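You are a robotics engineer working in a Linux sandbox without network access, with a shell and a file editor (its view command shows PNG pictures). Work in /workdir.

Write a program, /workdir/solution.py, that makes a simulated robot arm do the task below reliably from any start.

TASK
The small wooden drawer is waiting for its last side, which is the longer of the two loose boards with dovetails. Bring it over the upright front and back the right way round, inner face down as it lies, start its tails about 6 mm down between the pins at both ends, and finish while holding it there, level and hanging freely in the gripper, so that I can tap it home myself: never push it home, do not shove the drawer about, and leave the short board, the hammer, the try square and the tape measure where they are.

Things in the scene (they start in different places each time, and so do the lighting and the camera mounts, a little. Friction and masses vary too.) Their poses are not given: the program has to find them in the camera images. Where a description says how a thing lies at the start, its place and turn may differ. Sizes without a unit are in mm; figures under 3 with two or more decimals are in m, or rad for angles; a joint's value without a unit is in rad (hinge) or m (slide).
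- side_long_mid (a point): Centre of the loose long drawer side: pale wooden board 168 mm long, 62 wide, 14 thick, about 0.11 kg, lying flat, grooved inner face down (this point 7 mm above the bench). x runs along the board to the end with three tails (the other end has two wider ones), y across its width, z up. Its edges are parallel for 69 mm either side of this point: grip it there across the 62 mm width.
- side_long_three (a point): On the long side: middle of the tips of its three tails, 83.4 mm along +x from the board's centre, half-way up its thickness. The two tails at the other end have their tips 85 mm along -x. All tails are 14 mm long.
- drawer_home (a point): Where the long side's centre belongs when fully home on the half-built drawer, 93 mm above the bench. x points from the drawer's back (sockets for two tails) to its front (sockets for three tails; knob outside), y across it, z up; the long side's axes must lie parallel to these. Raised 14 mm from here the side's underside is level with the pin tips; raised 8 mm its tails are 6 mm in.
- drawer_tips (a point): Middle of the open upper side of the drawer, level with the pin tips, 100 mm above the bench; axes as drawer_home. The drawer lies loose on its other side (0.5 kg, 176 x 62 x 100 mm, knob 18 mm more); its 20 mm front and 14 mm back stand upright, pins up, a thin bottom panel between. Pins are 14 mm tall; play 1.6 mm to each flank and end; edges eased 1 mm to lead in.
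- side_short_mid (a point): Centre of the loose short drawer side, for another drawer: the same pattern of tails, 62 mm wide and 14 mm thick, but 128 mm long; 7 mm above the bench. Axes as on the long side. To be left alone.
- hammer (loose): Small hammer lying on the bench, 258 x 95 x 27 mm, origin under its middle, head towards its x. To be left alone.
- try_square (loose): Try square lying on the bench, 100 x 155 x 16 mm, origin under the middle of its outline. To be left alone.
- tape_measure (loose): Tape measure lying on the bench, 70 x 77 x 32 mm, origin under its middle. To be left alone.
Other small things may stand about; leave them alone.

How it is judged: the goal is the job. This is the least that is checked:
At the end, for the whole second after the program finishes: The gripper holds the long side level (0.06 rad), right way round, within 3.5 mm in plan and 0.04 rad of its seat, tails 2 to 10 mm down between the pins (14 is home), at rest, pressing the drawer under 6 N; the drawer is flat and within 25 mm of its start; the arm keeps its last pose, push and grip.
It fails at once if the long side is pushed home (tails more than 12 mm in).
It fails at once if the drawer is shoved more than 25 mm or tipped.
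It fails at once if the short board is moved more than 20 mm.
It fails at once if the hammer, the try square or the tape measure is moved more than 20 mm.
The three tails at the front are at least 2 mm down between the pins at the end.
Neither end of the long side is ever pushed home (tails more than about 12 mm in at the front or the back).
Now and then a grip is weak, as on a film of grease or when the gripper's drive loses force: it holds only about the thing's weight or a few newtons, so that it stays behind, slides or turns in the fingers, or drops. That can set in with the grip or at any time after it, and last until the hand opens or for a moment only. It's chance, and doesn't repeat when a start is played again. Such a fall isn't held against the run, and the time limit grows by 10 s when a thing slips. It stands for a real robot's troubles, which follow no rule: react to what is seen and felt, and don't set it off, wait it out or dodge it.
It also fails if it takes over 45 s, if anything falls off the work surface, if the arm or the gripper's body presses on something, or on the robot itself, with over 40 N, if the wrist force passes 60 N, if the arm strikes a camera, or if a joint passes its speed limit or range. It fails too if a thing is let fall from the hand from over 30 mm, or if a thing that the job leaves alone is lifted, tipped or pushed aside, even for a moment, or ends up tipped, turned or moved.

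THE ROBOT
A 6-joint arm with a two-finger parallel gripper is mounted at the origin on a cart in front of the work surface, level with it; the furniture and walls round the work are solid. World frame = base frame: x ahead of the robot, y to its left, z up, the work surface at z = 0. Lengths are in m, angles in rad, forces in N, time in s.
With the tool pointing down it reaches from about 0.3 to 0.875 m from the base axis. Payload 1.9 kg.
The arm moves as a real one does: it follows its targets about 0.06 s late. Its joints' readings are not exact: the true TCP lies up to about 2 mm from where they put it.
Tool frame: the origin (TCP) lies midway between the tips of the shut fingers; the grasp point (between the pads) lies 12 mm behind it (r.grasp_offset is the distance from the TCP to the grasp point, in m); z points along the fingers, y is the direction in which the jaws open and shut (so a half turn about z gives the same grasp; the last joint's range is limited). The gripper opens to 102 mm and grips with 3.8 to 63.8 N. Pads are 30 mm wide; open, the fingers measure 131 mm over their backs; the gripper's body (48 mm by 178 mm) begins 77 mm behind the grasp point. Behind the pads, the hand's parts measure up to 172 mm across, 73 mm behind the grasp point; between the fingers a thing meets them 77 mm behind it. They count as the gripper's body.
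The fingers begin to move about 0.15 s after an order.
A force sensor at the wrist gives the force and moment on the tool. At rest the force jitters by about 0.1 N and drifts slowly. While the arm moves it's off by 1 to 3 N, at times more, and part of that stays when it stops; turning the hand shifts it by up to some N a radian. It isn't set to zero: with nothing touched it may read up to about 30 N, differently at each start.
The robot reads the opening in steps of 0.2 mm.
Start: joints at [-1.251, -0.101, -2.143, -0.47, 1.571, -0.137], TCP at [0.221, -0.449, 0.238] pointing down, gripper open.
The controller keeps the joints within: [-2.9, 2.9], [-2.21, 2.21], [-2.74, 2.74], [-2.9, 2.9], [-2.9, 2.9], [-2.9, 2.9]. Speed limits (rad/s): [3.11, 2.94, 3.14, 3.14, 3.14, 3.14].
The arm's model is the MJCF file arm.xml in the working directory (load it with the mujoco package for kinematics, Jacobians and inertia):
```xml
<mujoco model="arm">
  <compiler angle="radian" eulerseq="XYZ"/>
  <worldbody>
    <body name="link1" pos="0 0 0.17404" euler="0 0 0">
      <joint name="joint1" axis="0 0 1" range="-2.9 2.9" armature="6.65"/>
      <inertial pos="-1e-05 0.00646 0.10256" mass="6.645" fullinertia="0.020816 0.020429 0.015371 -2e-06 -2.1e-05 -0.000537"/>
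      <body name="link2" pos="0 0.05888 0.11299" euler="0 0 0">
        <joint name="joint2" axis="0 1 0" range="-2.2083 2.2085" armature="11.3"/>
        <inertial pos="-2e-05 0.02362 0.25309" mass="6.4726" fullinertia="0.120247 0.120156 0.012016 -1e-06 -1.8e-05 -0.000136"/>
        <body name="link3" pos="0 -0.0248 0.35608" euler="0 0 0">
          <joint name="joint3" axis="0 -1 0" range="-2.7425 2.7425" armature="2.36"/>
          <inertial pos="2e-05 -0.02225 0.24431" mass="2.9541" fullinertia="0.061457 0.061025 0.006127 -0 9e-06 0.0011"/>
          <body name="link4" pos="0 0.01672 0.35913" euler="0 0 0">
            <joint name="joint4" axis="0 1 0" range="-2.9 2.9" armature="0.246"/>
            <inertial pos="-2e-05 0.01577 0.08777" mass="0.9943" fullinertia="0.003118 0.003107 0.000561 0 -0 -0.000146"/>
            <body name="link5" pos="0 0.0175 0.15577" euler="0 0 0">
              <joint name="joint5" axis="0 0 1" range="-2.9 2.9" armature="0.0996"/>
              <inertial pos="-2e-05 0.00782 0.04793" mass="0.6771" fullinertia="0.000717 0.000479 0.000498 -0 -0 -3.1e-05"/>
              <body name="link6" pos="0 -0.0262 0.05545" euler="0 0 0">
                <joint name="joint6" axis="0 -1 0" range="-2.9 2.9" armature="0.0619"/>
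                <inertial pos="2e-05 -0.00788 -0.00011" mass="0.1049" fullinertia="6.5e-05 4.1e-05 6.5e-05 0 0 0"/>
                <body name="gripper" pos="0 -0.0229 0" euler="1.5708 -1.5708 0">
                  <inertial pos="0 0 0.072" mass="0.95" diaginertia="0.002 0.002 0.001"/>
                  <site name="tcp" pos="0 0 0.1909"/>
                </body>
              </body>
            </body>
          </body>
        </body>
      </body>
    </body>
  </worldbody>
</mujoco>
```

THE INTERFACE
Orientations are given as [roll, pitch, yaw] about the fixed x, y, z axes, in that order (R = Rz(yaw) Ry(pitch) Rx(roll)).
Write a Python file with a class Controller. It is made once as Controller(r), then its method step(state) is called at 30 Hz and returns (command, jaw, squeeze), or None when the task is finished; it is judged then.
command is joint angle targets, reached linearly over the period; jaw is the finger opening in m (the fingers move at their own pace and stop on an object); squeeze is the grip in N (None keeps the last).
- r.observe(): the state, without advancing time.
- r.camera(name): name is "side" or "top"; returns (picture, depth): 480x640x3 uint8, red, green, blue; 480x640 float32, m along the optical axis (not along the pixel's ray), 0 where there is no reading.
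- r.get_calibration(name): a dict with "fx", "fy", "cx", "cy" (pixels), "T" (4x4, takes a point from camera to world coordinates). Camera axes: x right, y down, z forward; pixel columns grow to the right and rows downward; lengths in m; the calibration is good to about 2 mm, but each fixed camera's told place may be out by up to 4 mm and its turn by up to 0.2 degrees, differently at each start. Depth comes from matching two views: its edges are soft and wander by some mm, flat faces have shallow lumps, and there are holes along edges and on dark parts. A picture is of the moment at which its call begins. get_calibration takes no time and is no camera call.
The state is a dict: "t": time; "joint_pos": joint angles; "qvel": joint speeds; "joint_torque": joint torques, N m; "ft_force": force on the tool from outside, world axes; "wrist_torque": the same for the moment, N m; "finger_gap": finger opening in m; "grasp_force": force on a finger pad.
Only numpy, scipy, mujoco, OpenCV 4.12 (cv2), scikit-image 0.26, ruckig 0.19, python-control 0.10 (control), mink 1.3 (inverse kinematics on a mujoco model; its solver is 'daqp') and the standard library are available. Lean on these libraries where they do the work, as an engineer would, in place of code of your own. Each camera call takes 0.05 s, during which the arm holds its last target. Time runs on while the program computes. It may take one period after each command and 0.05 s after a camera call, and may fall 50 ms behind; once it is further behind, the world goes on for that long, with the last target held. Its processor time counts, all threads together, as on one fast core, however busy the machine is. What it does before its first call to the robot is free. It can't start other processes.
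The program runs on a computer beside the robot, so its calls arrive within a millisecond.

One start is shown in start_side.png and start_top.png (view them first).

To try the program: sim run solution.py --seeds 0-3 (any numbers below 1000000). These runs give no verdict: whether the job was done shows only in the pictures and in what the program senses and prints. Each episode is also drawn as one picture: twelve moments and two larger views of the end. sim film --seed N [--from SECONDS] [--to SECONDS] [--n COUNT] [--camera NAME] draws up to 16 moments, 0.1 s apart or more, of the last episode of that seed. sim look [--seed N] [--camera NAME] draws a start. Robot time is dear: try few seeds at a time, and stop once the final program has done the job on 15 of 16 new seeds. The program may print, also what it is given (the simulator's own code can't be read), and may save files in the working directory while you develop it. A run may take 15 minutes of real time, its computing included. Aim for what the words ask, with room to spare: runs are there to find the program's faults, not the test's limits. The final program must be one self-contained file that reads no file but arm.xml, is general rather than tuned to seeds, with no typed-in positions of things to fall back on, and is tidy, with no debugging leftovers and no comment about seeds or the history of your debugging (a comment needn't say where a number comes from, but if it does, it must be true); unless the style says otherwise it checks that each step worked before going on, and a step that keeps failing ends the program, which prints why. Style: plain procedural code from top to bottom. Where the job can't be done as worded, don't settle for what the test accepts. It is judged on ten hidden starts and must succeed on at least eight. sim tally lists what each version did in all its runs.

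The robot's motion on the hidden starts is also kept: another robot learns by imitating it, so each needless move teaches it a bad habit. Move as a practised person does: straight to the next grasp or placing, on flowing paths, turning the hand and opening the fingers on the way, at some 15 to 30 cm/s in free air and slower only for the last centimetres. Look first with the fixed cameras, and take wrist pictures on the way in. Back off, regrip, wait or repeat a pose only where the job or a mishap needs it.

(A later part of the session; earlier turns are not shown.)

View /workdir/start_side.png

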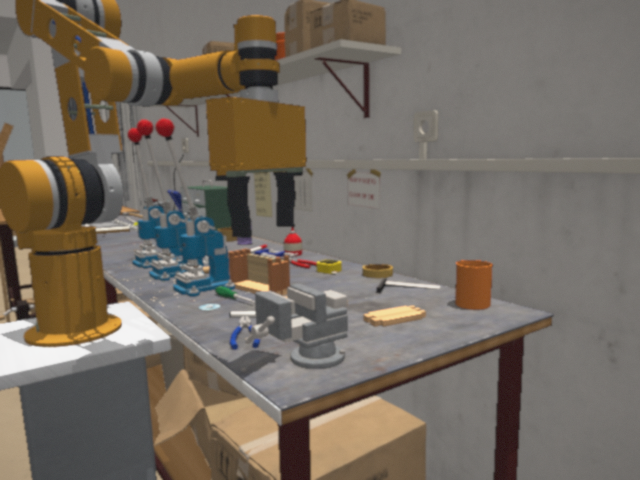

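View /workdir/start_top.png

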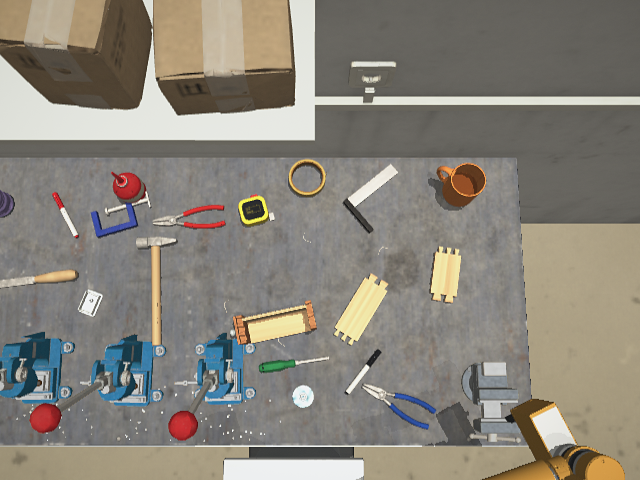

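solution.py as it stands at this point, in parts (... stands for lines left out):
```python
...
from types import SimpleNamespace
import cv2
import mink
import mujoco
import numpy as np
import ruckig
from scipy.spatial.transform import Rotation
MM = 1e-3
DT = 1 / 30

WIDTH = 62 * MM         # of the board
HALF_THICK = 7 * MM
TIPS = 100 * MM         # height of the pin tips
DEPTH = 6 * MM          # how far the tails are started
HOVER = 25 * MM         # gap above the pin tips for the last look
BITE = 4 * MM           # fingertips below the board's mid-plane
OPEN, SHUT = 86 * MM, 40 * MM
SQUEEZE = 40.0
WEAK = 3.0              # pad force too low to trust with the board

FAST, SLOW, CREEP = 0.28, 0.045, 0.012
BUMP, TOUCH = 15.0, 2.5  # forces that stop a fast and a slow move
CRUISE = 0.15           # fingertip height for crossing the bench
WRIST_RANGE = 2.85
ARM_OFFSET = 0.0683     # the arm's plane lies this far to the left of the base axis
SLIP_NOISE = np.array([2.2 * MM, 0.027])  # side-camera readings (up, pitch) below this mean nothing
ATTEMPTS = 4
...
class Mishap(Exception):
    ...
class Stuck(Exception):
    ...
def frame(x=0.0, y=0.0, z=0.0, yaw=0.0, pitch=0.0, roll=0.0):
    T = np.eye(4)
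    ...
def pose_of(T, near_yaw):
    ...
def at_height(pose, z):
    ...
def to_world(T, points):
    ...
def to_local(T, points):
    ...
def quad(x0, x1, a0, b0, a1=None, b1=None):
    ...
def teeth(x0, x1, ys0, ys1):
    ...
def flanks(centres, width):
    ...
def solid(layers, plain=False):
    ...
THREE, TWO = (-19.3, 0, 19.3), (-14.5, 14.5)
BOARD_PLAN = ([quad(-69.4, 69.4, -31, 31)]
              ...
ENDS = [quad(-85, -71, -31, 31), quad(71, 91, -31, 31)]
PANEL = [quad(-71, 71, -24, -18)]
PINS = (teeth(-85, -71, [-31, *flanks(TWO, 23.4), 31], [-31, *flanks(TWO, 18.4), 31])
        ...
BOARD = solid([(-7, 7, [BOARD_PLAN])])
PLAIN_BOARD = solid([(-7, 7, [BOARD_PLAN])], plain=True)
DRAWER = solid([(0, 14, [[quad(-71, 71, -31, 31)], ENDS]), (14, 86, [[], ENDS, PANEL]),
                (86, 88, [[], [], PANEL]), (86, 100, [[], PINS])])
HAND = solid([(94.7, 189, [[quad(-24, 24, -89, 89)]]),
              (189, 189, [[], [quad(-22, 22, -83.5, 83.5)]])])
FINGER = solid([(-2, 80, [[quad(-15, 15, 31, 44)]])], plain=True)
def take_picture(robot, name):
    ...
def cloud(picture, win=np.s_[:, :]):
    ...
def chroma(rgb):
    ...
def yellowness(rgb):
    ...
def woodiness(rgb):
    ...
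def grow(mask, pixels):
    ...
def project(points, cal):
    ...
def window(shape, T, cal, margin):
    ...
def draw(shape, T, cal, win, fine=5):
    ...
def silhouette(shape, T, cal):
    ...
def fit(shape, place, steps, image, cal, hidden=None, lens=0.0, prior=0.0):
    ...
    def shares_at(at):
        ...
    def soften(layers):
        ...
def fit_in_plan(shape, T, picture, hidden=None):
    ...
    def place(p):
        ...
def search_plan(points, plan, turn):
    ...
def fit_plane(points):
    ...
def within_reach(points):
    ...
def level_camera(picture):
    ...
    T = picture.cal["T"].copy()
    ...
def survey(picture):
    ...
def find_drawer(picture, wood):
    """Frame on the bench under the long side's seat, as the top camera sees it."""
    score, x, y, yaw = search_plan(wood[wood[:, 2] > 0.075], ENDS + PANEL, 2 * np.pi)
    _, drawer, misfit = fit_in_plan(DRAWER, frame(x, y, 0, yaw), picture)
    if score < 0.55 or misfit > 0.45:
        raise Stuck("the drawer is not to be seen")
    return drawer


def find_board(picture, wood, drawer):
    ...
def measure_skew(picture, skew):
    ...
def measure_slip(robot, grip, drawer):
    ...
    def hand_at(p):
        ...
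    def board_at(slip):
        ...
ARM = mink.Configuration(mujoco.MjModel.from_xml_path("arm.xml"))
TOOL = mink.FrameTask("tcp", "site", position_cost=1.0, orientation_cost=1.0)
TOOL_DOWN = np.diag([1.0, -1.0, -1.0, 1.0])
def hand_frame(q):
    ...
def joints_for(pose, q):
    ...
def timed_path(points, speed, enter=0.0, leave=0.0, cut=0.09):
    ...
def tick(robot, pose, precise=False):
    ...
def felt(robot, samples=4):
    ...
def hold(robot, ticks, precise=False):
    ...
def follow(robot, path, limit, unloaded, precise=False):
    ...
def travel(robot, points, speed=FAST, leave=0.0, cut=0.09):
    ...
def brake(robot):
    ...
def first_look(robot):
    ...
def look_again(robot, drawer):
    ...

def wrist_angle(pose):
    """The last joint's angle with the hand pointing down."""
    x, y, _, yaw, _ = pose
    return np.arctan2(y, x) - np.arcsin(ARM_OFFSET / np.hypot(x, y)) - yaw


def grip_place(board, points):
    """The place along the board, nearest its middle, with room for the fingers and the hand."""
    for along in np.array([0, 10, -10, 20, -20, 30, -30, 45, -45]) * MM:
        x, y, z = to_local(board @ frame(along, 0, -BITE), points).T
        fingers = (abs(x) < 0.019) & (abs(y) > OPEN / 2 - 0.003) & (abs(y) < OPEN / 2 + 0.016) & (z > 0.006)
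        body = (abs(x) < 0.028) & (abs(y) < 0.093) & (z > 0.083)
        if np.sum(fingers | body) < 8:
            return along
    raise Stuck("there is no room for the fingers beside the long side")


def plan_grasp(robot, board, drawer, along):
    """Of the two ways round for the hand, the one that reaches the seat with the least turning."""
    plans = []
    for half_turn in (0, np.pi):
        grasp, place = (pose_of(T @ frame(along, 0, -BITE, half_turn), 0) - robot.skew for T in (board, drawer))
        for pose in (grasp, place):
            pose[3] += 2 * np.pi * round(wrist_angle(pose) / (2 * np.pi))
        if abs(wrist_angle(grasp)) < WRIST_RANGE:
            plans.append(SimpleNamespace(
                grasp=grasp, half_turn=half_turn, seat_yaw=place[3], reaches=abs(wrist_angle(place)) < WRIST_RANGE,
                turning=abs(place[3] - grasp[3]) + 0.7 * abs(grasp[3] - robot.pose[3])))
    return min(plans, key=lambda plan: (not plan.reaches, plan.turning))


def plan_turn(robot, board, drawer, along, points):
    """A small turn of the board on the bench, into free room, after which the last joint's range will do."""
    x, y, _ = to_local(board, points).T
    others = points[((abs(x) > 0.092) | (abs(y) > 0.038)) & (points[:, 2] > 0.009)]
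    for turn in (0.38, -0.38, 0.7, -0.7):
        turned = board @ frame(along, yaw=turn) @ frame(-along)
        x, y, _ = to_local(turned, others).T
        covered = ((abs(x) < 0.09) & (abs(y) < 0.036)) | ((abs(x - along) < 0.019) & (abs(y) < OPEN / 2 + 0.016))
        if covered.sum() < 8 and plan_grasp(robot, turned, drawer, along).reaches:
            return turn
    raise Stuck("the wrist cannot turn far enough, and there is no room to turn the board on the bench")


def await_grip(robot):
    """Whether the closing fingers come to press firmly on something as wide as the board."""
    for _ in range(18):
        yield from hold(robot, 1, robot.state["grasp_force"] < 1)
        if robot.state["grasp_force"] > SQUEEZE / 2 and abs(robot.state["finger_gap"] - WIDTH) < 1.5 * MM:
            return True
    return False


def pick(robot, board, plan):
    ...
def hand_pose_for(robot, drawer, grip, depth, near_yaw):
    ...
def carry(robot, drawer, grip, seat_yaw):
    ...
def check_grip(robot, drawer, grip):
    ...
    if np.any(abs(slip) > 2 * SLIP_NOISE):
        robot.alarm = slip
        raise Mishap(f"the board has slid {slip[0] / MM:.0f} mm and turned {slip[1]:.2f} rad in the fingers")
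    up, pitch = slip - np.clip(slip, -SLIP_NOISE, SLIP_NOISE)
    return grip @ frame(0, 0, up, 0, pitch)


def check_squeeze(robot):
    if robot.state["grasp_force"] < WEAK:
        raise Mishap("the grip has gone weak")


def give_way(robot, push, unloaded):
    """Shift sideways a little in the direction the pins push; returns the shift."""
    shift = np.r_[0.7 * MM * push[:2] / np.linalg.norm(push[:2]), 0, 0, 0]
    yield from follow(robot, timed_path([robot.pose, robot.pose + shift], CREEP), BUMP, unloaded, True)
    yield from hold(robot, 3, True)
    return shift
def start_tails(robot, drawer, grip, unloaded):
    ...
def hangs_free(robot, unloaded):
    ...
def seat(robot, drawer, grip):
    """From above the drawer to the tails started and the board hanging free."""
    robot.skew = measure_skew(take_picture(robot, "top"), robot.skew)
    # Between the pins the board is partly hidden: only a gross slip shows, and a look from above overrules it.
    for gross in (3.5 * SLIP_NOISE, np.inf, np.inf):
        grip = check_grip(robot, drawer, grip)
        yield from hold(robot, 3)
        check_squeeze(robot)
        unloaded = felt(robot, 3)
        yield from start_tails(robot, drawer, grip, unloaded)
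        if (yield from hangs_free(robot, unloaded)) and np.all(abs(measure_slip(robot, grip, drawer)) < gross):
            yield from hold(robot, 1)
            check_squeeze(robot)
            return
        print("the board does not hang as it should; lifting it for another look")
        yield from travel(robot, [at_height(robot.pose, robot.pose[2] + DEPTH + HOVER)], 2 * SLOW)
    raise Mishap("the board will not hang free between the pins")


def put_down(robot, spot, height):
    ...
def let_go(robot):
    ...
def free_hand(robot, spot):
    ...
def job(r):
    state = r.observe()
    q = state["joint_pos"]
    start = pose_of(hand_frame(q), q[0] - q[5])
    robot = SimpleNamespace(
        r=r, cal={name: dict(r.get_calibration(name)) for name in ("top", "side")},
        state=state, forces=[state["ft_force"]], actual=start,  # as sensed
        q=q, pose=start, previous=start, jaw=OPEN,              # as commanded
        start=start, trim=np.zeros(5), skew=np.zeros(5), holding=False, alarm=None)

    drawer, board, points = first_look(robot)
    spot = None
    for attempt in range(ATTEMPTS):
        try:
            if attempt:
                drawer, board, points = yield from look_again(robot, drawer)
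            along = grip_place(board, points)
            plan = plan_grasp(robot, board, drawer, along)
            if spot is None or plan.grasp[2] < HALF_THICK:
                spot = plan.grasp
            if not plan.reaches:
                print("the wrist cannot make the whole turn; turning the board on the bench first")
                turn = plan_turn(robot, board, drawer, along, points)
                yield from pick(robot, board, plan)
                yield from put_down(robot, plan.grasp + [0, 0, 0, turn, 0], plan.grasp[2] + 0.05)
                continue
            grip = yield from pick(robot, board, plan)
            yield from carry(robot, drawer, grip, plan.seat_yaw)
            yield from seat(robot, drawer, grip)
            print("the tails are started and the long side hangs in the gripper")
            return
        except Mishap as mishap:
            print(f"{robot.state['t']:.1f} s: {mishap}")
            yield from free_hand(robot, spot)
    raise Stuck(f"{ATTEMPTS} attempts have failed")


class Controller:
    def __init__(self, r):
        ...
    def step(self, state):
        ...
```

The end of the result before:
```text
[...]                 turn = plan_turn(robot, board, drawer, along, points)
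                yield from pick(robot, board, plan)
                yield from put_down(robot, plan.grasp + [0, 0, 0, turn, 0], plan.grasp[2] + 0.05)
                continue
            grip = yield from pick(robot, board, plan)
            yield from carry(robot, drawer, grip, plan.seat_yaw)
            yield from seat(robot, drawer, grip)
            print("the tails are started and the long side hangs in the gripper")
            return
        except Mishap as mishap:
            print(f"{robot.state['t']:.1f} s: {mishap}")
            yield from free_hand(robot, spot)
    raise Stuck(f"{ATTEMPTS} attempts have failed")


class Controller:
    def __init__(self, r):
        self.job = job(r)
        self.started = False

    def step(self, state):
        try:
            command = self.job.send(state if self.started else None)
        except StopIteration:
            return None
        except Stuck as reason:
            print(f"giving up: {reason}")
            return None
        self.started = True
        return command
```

```bash
cd /workdir; python - <<'E'
s=open('solution.py').read()
def rep(a,b):
    global s
    assert s.count(a)==1,a
    s=s.replace(a,b)
def between(a,b,new):
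    global s
    i=s.index(a);j=s.index(b,i);s=s[:i]+new+s[j:]
between("def grip_place","def plan_grasp",'''def room_for_hand(board, along, points):
    x, y, z = to_local(board @ frame(along, 0, -BITE), points).T
    fingers = (abs(x) < 0.019) & (abs(y) > OPEN / 2 - 0.003) & (abs(y) < OPEN / 2 + 0.016) & (z > 0.006)
    body = (abs(x) < 0.028) & (abs(y) < 0.093) & (z > 0.083)
    return np.sum(fingers | body) < 8


def grip_place(board, points):
    """The place along the board, nearest its middle, with room for the fingers and the hand."""
    for along in np.array([0, 10, -10, 20, -20, 30, -30, 45, -45]) * MM:
        if room_for_hand(board, along, points):
            return along
    raise Stuck("there is no room for the fingers beside the long side")


''')
between("def plan_turn","def await_grip",'''def plan_turn(robot, board, drawer, points):
    """Where to grip the board and how to turn it on the bench so that the last joint's range will do."""
    x, y, _ = to_local(board, points).T
    others = points[((abs(x) > 0.092) | (abs(y) > 0.038)) & (points[:, 2] > 0.009)]
    for turn in (0.38, -0.38, 0.7, -0.7):
        for along in GRIP_PLACES:
            turned = board @ frame(along, yaw=turn) @ frame(-along)
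            x, y, _ = to_local(turned, others).T
            if (np.sum((abs(x) < 0.09) & (abs(y) < 0.036)) < 8
                    and room_for_hand(board, along, others) and room_for_hand(turned, along, others)
                    and plan_grasp(robot, turned, drawer, along).reaches):
                return along, turn
    raise Stuck("the wrist cannot turn far enough, and there is no room to turn the board on the bench")


''')
rep("for along in np.array([0, 10, -10, 20, -20, 30, -30, 45, -45]) * MM:","for along in GRIP_PLACES:")
rep("OPEN, SHUT =","GRIP_PLACES = np.array([0, 10, -10, 20, -20, 30, -30, 45, -45]) * MM  # along the board, best first\nOPEN, SHUT =")
rep('''            along = grip_place(board, points)
            plan = plan_grasp(robot, board, drawer, along)
''','''            plan = plan_grasp(robot, board, drawer, grip_place(board, points))
''')
rep('''                turn = plan_turn(robot, board, drawer, along, points)
''','''                along, turn = plan_turn(robot, board, drawer, points)
                plan = plan_grasp(robot, board, drawer, along)
''')
rep("and a look from above overrules it.","and a look after lifting overrules it.")
rep("score < 0.55 or misfit > 0.45","score < 0.55 or misfit > 0.7")
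rep('''            check_squeeze(robot)
            return
''','''            check_squeeze(robot)
            tips = (frame(*robot.actual) @ grip)[2, 3] - HALF_THICK
            print(f"holding the long side with its tails about {(TIPS - tips) / MM:.0f} mm in, "
                  f"{np.linalg.norm(felt(robot) - unloaded):.1f} N from hanging free")
            return
'''.replace("tips =","underside =").replace("TIPS - tips","TIPS - underside"))
rep('''            print("the tails are started and the long side hangs in the gripper")\n''','')
open('solution.py','w').write(s)
E
. ./f.sh; f i "('range',2.59)" 18 | grep -v False; sim run solution.py --seeds 100-115 | grep -v -e printed
```

```text
== ('range',2.59)
seed 18: ran (26.38 s, 0.67 s of it while the program computed)
  peaks (forces smoothed over 0.04 s; joint_speed as a share of its limit): {'wrist_N': 2.25, 'joint_speed': 0.63}
    the wrist cannot make the whole turn; turning the board on the bench first
    board [ 558.9 -137.8    7.  -101.5   -0. ] drawer [  628.4    20.7     0.  -2683.     -0. ] along 0.02 wrist -0.26 2.6 True
    board [ 561.1 -130.5    7.  -481.5   -0. ] drawer [  628.4    20.7     0.  -2683.     -0. ] along 0.02 wrist 0.12 2.6 True
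    the wrist cannot make the whole turn; turning the board on the bench first
    board [ 558.5 -137.4    7.   278.8   -0. ] drawer [  628.4    20.8     0.  -2683.6    -0. ] along 0.0 wrist 2.5 -0.54 True
    board [ 558.5 -136.7    7.   278.6   -0. ] drawer [  628.4    20.7     0.  -2683.5    -0. ] along 0.0 wrist 2.5 -0.54 True
    slip [ 1.4 -8. ] grip [-0.   0.   3.8]
    slip [  0.6 -26.5] grip [-0.   0.   3.8]
    holding the long side with its tails about 6 mm in, 0.4 N from hanging free
    done at 25.0833 err [ 0.   0.   0.   0.1 -0. ]
seed 18 drawn, picture: /workdir/pics/film_62_18.png
1 run
seed 100: ran (10.29 s, 0.41 s of it while the program computed)
  peaks (forces smoothed over 0.04 s; joint_speed as a share of its limit): {'wrist_N': 2.44, 'joint_speed': 0.49}
    holding the long side with its tails about 6 mm in, 0.2 N from hanging free
seed 101: ran (10.38 s, 0.33 s of it while the program computed)
  peaks (forces smoothed over 0.04 s; joint_speed as a share of its limit): {'wrist_N': 2.49, 'joint_speed': 0.23}
    holding the long side with its tails about 6 mm in, 0.1 N from hanging free
seed 102: ran (10.32 s, 0.94 s of it while the program computed)
  peaks (forces smoothed over 0.04 s; joint_speed as a share of its limit): {'wrist_N': 2.3, 'joint_speed': 0.23}
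    holding the long side with its tails about 6 mm in, 0.3 N from hanging free
seed 103: ran (10.73 s, 0.35 s of it while the program computed)
  peaks (forces smoothed over 0.04 s; joint_speed as a share of its limit): {'wrist_N': 2.16, 'joint_speed': 0.46}
    holding the long side with its tails about 6 mm in, 0.3 N from hanging free
seed 104: ran (9.69 s, 0.38 s of it while the program computed)
  peaks (forces smoothed over 0.04 s; joint_speed as a share of its limit): {'wrist_N': 2.85, 'joint_speed': 0.27}
    holding the long side with its tails about 6 mm in, 0.4 N from hanging free
seed 105: ran (10.7 s, 0.22 s of it while the program computed)
  peaks (forces smoothed over 0.04 s; joint_speed as a share of its limit): {'wrist_N': 2.0, 'joint_speed': 0.46}
    holding the long side with its tails about 6 mm in, 0.5 N from hanging free
seed 106: ran (10.32 s, 0.37 s of it while the program computed)
  peaks (forces smoothed over 0.04 s; joint_speed as a share of its limit): {'wrist_N': 1.85, 'joint_speed': 0.28}
    holding the long side with its tails about 6 mm in, 0.1 N from hanging free
seed 107: ran (10.09 s, 0.54 s of it while the program computed)
  peaks (forces smoothed over 0.04 s; joint_speed as a share of its limit): {'wrist_N': 2.53, 'joint_speed': 0.4}
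    holding the long side with its tails about 6 mm in, 0.5 N from hanging free
seed 108: ran (10.07 s, 0.48 s of it while the program computed)
  peaks (forces smoothed over 0.04 s; joint_speed as a share of its limit): {'wrist_N': 2.48, 'joint_speed': 0.43}
    holding the long side with its tails about 6 mm in, 0.3 N from hanging free
seed 109: ran (10.56 s, 0.61 s of it while the program computed)
  peaks (forces smoothed over 0.04 s; joint_speed as a share of its limit): {'wrist_N': 1.85, 'joint_speed': 0.49}
    holding the long side with its tails about 6 mm in, 0.3 N from hanging free
seed 110: ran (9.6 s, 0.65 s of it while the program computed)
  peaks (forces smoothed over 0.04 s; joint_speed as a share of its limit): {'wrist_N': 2.3, 'joint_speed': 0.28}
    holding the long side with its tails about 6 mm in, 0.4 N from hanging free
seed 111: ran (9.6 s, 0.52 s of it while the program computed)
  peaks (forces smoothed over 0.04 s; joint_speed as a share of its limit): {'wrist_N': 2.54, 'joint_speed': 0.4}
    holding the long side with its tails about 6 mm in, 0.5 N from hanging free
seed 112: ran (9.43 s, 0.25 s of it while the program computed)
  peaks (forces smoothed over 0.04 s; joint_speed as a share of its limit): {'wrist_N': 1.82, 'joint_speed': 0.26}
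    holding the long side with its tails about 6 mm in, 0.5 N from hanging free
seed 113: ran (10.07 s, 0.28 s of it while the program computed)
  peaks (forces smoothed over 0.04 s; joint_speed as a share of its limit): {'wrist_N': 1.85, 'joint_speed': 0.52}
    holding the long side with its tails about 6 mm in, 0.4 N from hanging free
seed 114: ran (9.62 s, 0.53 s of it while the program computed)
  peaks (forces smoothed over 0.04 s; joint_speed as a share of its limit): {'wrist_N': 2.84, 'joint_speed': 0.44}
    holding the long side with its tails about 6 mm in, 0.4 N from hanging free
seed 115: ran (10.65 s, 0.87 s of it while the program computed)
  peaks (forces smoothed over 0.04 s; joint_speed as a share of its limit): {'wrist_N': 1.85, 'joint_speed': 0.31}
    holding the long side with its tails about 6 mm in, 0.4 N from hanging free
seed 100 drawn, picture: /workdir/pics/film_78_100.png
seed 101 drawn, picture: /workdir/pics/film_78_101.png
seed 102 drawn, picture: /workdir/pics/film_78_102.png
seed 103 drawn, picture: /workdir/pics/film_78_103.png
seed 104 drawn, picture: /workdir/pics/film_78_104.png
seed 105 drawn, picture: /workdir/pics/film_78_105.png
seed 106 drawn, picture: /workdir/pics/film_78_106.png
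seed 107 drawn, picture: /workdir/pics/film_78_107.png
seed 108 drawn, picture: /workdir/pics/film_78_108.png
seed 109 drawn, picture: /workdir/pics/film_78_109.png
seed 110 drawn, picture: /workdir/pics/film_78_110.png
seed 111 drawn, picture: /workdir/pics/film_78_111.png
seed 112 drawn, picture: /workdir/pics/film_78_112.png
seed 113 drawn, picture: /workdir/pics/film_78_113.png
seed 114 drawn, picture: /workdir/pics/film_78_114.png
seed 115 drawn, picture: /workdir/pics/film_78_115.png
16 run
```

```bash
cd /workdir; sed -i 's/and plan_grasp(robot, turned, drawer, along).reaches):/and plan_grasp(robot, turned, drawer, 0.0).reaches):/' solution.py
cat > m.py <<'E'
import cv2,sys,glob,numpy as np
t=[]
for f in sorted(glob.glob(sys.argv[1])):
    im=cv2.imread(f);a=cv2.resize(im[825:945,780:960],None,fx=2.6,fy=2.6,interpolation=cv2.INTER_CUBIC);a=np.uint8(np.clip(a*1.3,0,255))
    b=cv2.resize(im[800:1020,130:490],(468,286));cv2.putText(a,f[-7:-4],(5,20),0,.7,(255,255,255),2);t.append(np.vstack([a,b]))
for k in(0,1):cv2.imwrite('ab'[k]+'.png',np.vstack([np.hstack(t[8*k+i:8*k+i+4]) for i in(0,4)]))
E
python m.py 'pics/film_78_1*.png'; . ./f.sh; f i "('range',2.59)" 18 | grep -v False
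```

View /workdir/a.png

View /workdir/b.png

```text
== ('range',2.59)
seed 18: ran (19.23 s, 0.68 s of it while the program computed)
  peaks (forces smoothed over 0.04 s; joint_speed as a share of its limit): {'wrist_N': 2.04, 'joint_speed': 0.63}
    the wrist cannot make the whole turn; turning the board on the bench first
    board [ 559.3 -144.1    7.   218.5   -0. ] drawer [  628.4    20.7     0.  -2683.     -0. ] along 0.0 wrist 2.55 -0.54 True
    board [ 561.1 -130.5    7.  -481.5   -0. ] drawer [  628.4    20.7     0.  -2683.     -0. ] along 0.02 wrist 0.12 2.6 True
    board [ 558.8 -143.8    7.   220.3   -0. ] drawer [  628.5    20.7     0.  -2683.5    -0. ] along 0.0 wrist 2.54 -0.54 True
    slip [ 1.4 -8.3] grip [0.1 0.  3.9]
    slip [  0.6 -25.7] grip [0.1 0.  3.9]
    holding the long side with its tails about 6 mm in, 0.5 N from hanging free
    done at 17.9333 err [ 0. -0.  0.  0.  0.]
seed 18 drawn, picture: /workdir/pics/film_79_18.png
1 run
```

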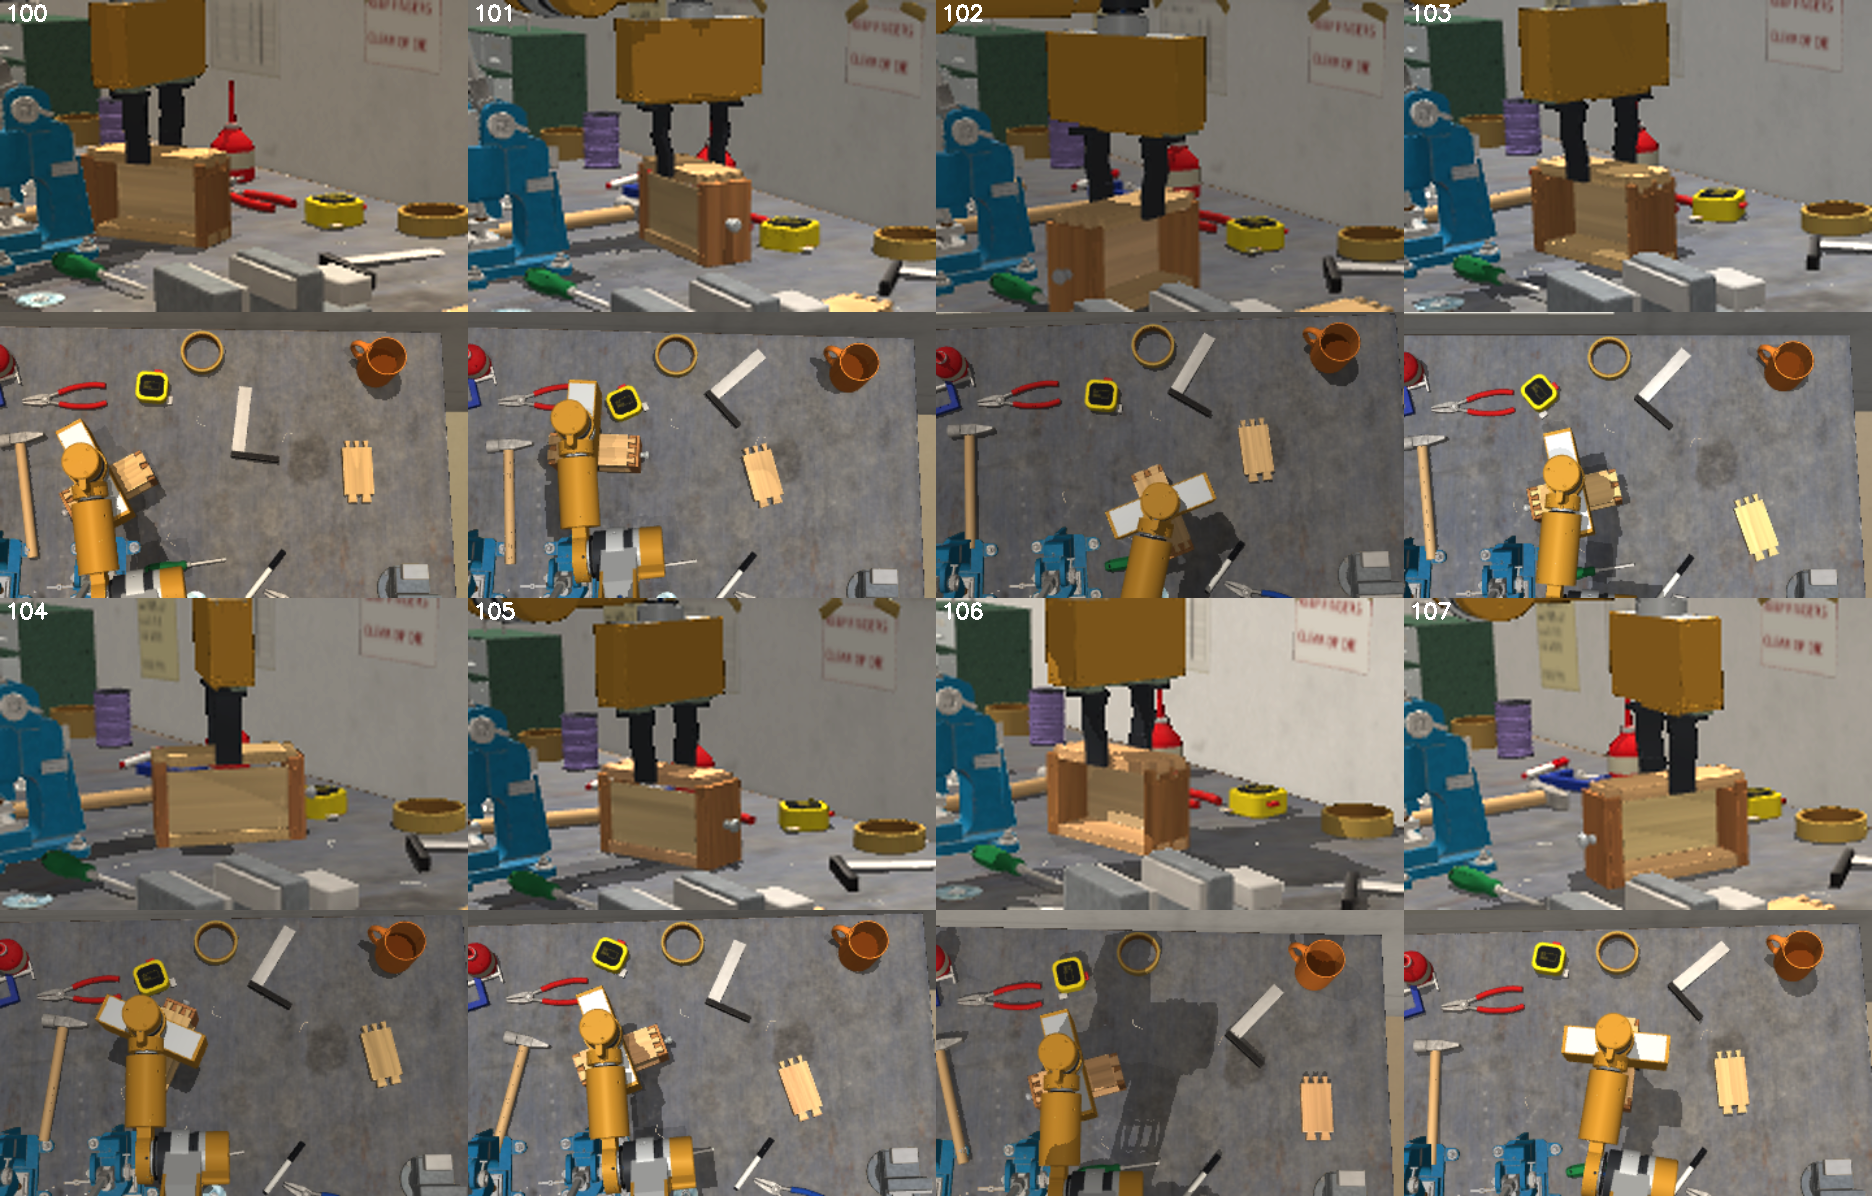

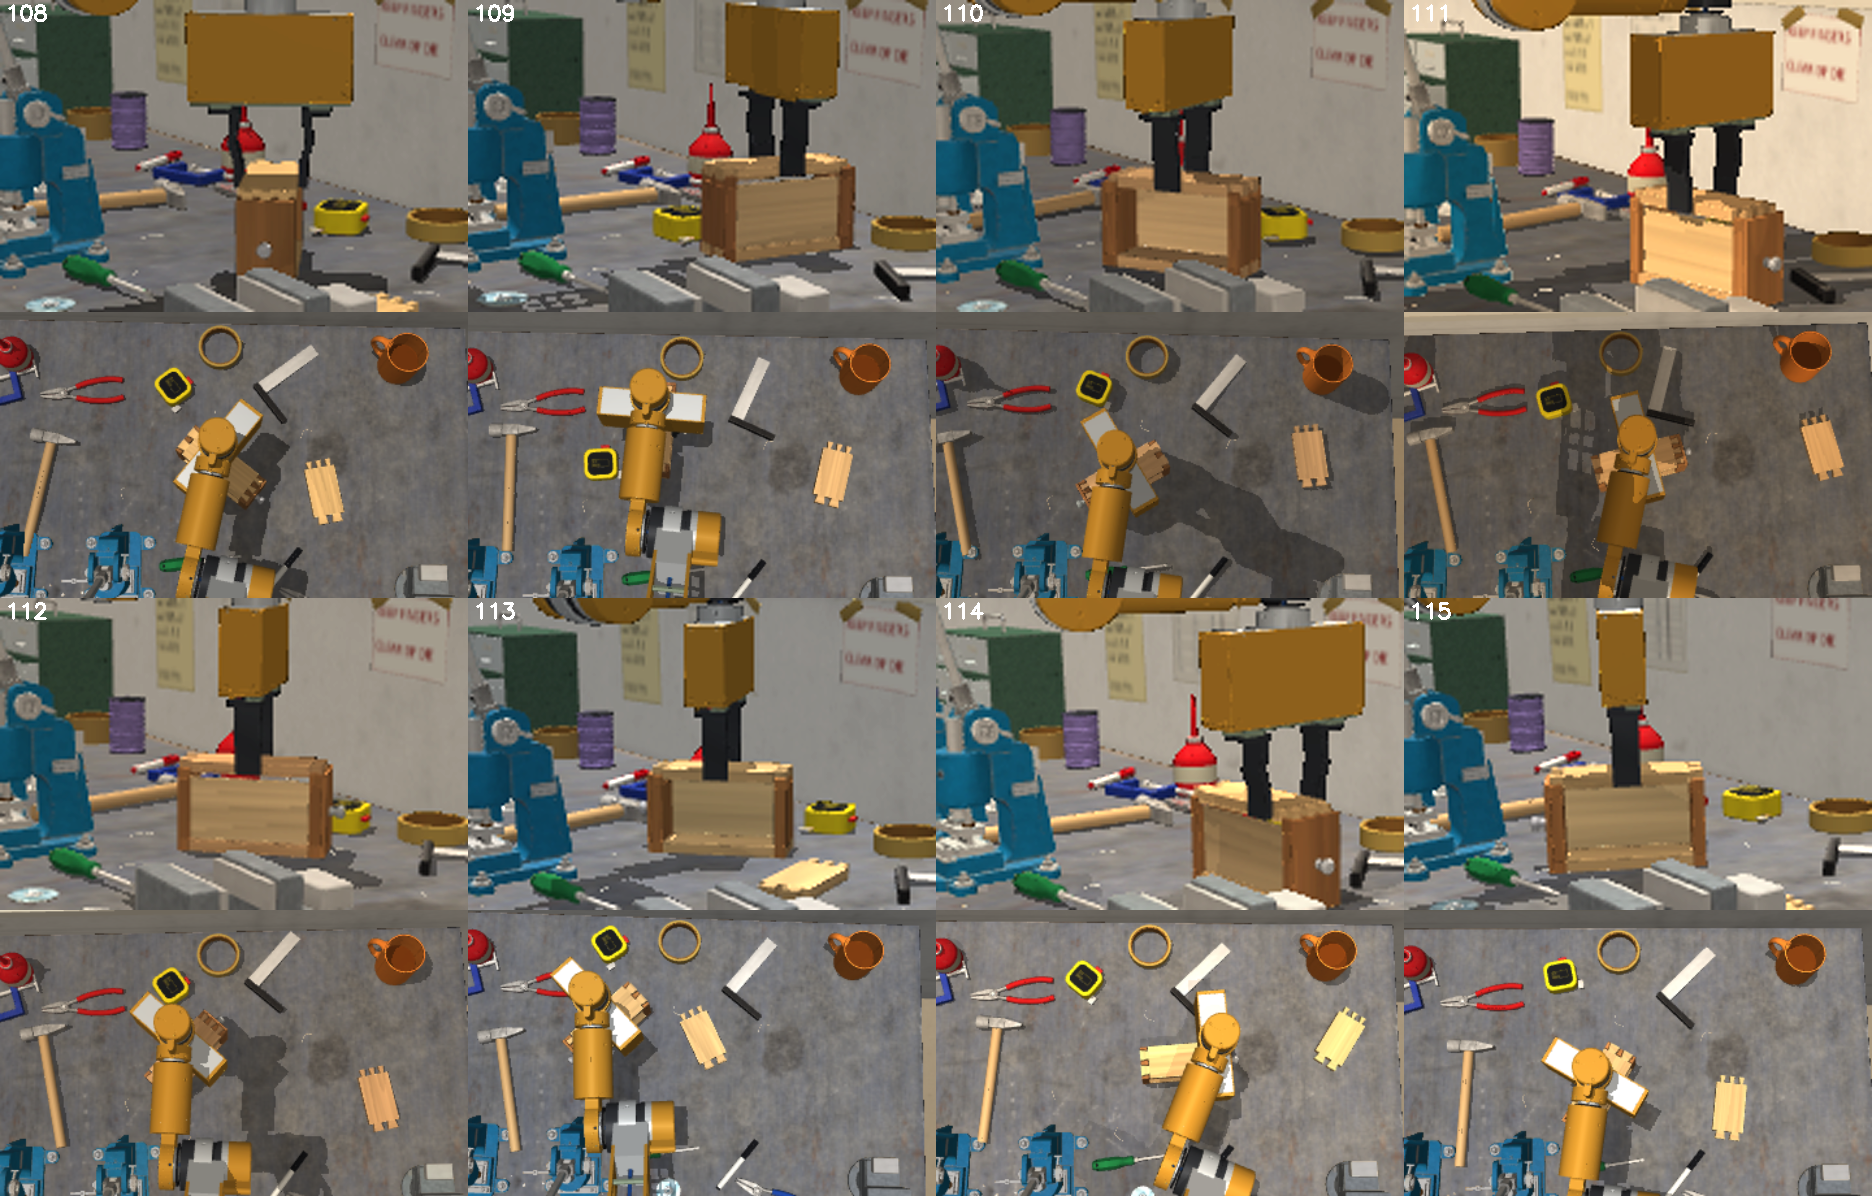

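```bash
cd /workdir; python -m pyflakes solution.py 2>&1 | head; sim run solution.py --seeds 200-215 | grep -v -e printed -e drawn; p=$(ls -t pics | grep _215 | head -1); python m.py "pics/${p%_215.png}_2*.png"; sim tally | tail -8
```

View /workdir/a.png

View /workdir/b.png

```text
seed 200: ran (28.19 s, 0.78 s of it while the program computed)
  peaks (forces smoothed over 0.04 s; joint_speed as a share of its limit): {'wrist_N': 5.13, 'joint_speed': 0.46}
    7.6 s: the board has slid 6 mm and turned 0.08 rad in the fingers
    the board does not hang as it should; lifting it for another look
    holding the long side with its tails about 6 mm in, 0.4 N from hanging free
seed 201: ran (9.27 s, 0.33 s of it while the program computed)
  peaks (forces smoothed over 0.04 s; joint_speed as a share of its limit): {'wrist_N': 2.13, 'joint_speed': 0.45}
    holding the long side with its tails about 6 mm in, 0.2 N from hanging free
seed 202: ran (10.43 s, 0.62 s of it while the program computed)
  peaks (forces smoothed over 0.04 s; joint_speed as a share of its limit): {'wrist_N': 2.31, 'joint_speed': 0.36}
    holding the long side with its tails about 6 mm in, 0.2 N from hanging free
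seed 203: ran (11.29 s, 0.91 s of it while the program computed)
  peaks (forces smoothed over 0.04 s; joint_speed as a share of its limit): {'wrist_N': 2.15, 'joint_speed': 0.61}
    holding the long side with its tails about 6 mm in, 0.3 N from hanging free
seed 204: ran (21.14 s, 0.59 s of it while the program computed)
  peaks (forces smoothed over 0.04 s; joint_speed as a share of its limit): {'wrist_N': 23.44, 'joint_speed': 0.58}
    6.4 s: the board has slid -5 mm and turned 0.01 rad in the fingers
    holding the long side with its tails about 6 mm in, 0.4 N from hanging free
seed 205: ran (9.98 s, 0.6 s of it while the program computed)
  peaks (forces smoothed over 0.04 s; joint_speed as a share of its limit): {'wrist_N': 2.61, 'joint_speed': 0.41}
    holding the long side with its tails about 6 mm in, 0.2 N from hanging free
seed 206: ran (10.13 s, 0.68 s of it while the program computed)
  peaks (forces smoothed over 0.04 s; joint_speed as a share of its limit): {'wrist_N': 2.41, 'joint_speed': 0.37}
    holding the long side with its tails about 6 mm in, 0.4 N from hanging free
seed 207: ran (10.29 s, 0.51 s of it while the program computed)
  peaks (forces smoothed over 0.04 s; joint_speed as a share of its limit): {'wrist_N': 2.17, 'joint_speed': 0.42}
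    holding the long side with its tails about 6 mm in, 0.2 N from hanging free
seed 208: ran (9.99 s, 0.28 s of it while the program computed)
  peaks (forces smoothed over 0.04 s; joint_speed as a share of its limit): {'wrist_N': 2.52, 'joint_speed': 0.57}
    holding the long side with its tails about 6 mm in, 0.1 N from hanging free
seed 209: ran (11.12 s, 0.88 s of it while the program computed)
  peaks (forces smoothed over 0.04 s; joint_speed as a share of its limit): {'wrist_N': 2.43, 'joint_speed': 0.35}
    holding the long side with its tails about 6 mm in, 0.4 N from hanging free
seed 210: ran (10.32 s, 0.44 s of it while the program computed)
  peaks (forces smoothed over 0.04 s; joint_speed as a share of its limit): {'wrist_N': 2.53, 'joint_speed': 0.45}
    holding the long side with its tails about 6 mm in, 0.5 N from hanging free
seed 211: ran (10.41 s, 0.49 s of it while the program computed)
  peaks (forces smoothed over 0.04 s; joint_speed as a share of its limit): {'wrist_N': 1.94, 'joint_speed': 0.55}
    holding the long side with its tails about 6 mm in, 0.6 N from hanging free
seed 212: ran (9.87 s, 0.15 s of it while the program computed)
  peaks (forces smoothed over 0.04 s; joint_speed as a share of its limit): {'wrist_N': 1.94, 'joint_speed': 0.51}
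    holding the long side with its tails about 6 mm in, 0.4 N from hanging free
seed 213: ran (10.37 s, 0.46 s of it while the program computed)
  peaks (forces smoothed over 0.04 s; joint_speed as a share of its limit): {'wrist_N': 1.98, 'joint_speed': 0.38}
    holding the long side with its tails about 6 mm in, 0.4 N from hanging free
seed 214: ran (10.58 s, 0.43 s of it while the program computed)
  peaks (forces smoothed over 0.04 s; joint_speed as a share of its limit): {'wrist_N': 1.99, 'joint_speed': 0.46}
    holding the long side with its tails about 6 mm in, 0.5 N from hanging free
seed 215: ran (10.14 s, 0.36 s of it while the program computed)
  peaks (forces smoothed over 0.04 s; joint_speed as a share of its limit): {'wrist_N': 1.86, 'joint_speed': 0.28}
    holding the long side with its tails about 6 mm in, 0.3 N from hanging free
16 run
version 11, f_h.py: 2 runs, on seeds 1,13; peak wrist force 7 N, highest fall 0 mm, largest shift of a thing to be left alone 0 mm
version 12, f_i.py: 2 runs, on seeds 6-7; peak wrist force 27 N, highest fall 0 mm, largest shift of a thing to be left alone 0 mm
version 13, f_i.py: 4 runs, on seeds 6,11,13,18; peak wrist force 3 N, highest fall 0 mm, largest shift of a thing to be left alone 0 mm
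version 14, f_i.py: 1 runs, on seeds 18; peak wrist force 15 N, highest fall 1 mm, largest shift of a thing to be left alone 1 mm
version 15, f_i.py: 1 runs, on seeds 18; peak wrist force 2 N, highest fall 0 mm, largest shift of a thing to be left alone 0 mm
version 16, solution.py: 16 runs, on seeds 100-115; peak wrist force 3 N, highest fall 0 mm, largest shift of a thing to be left alone 0 mm
version 17, f_i.py: 1 runs, on seeds 18; peak wrist force 2 N, highest fall 0 mm, largest shift of a thing to be left alone 0 mm
version 18, solution.py as it stands: 16 runs, on seeds 200-215; peak wrist force 23 N, highest fall 0 mm, largest shift of a thing to be left alone 0 mm
```

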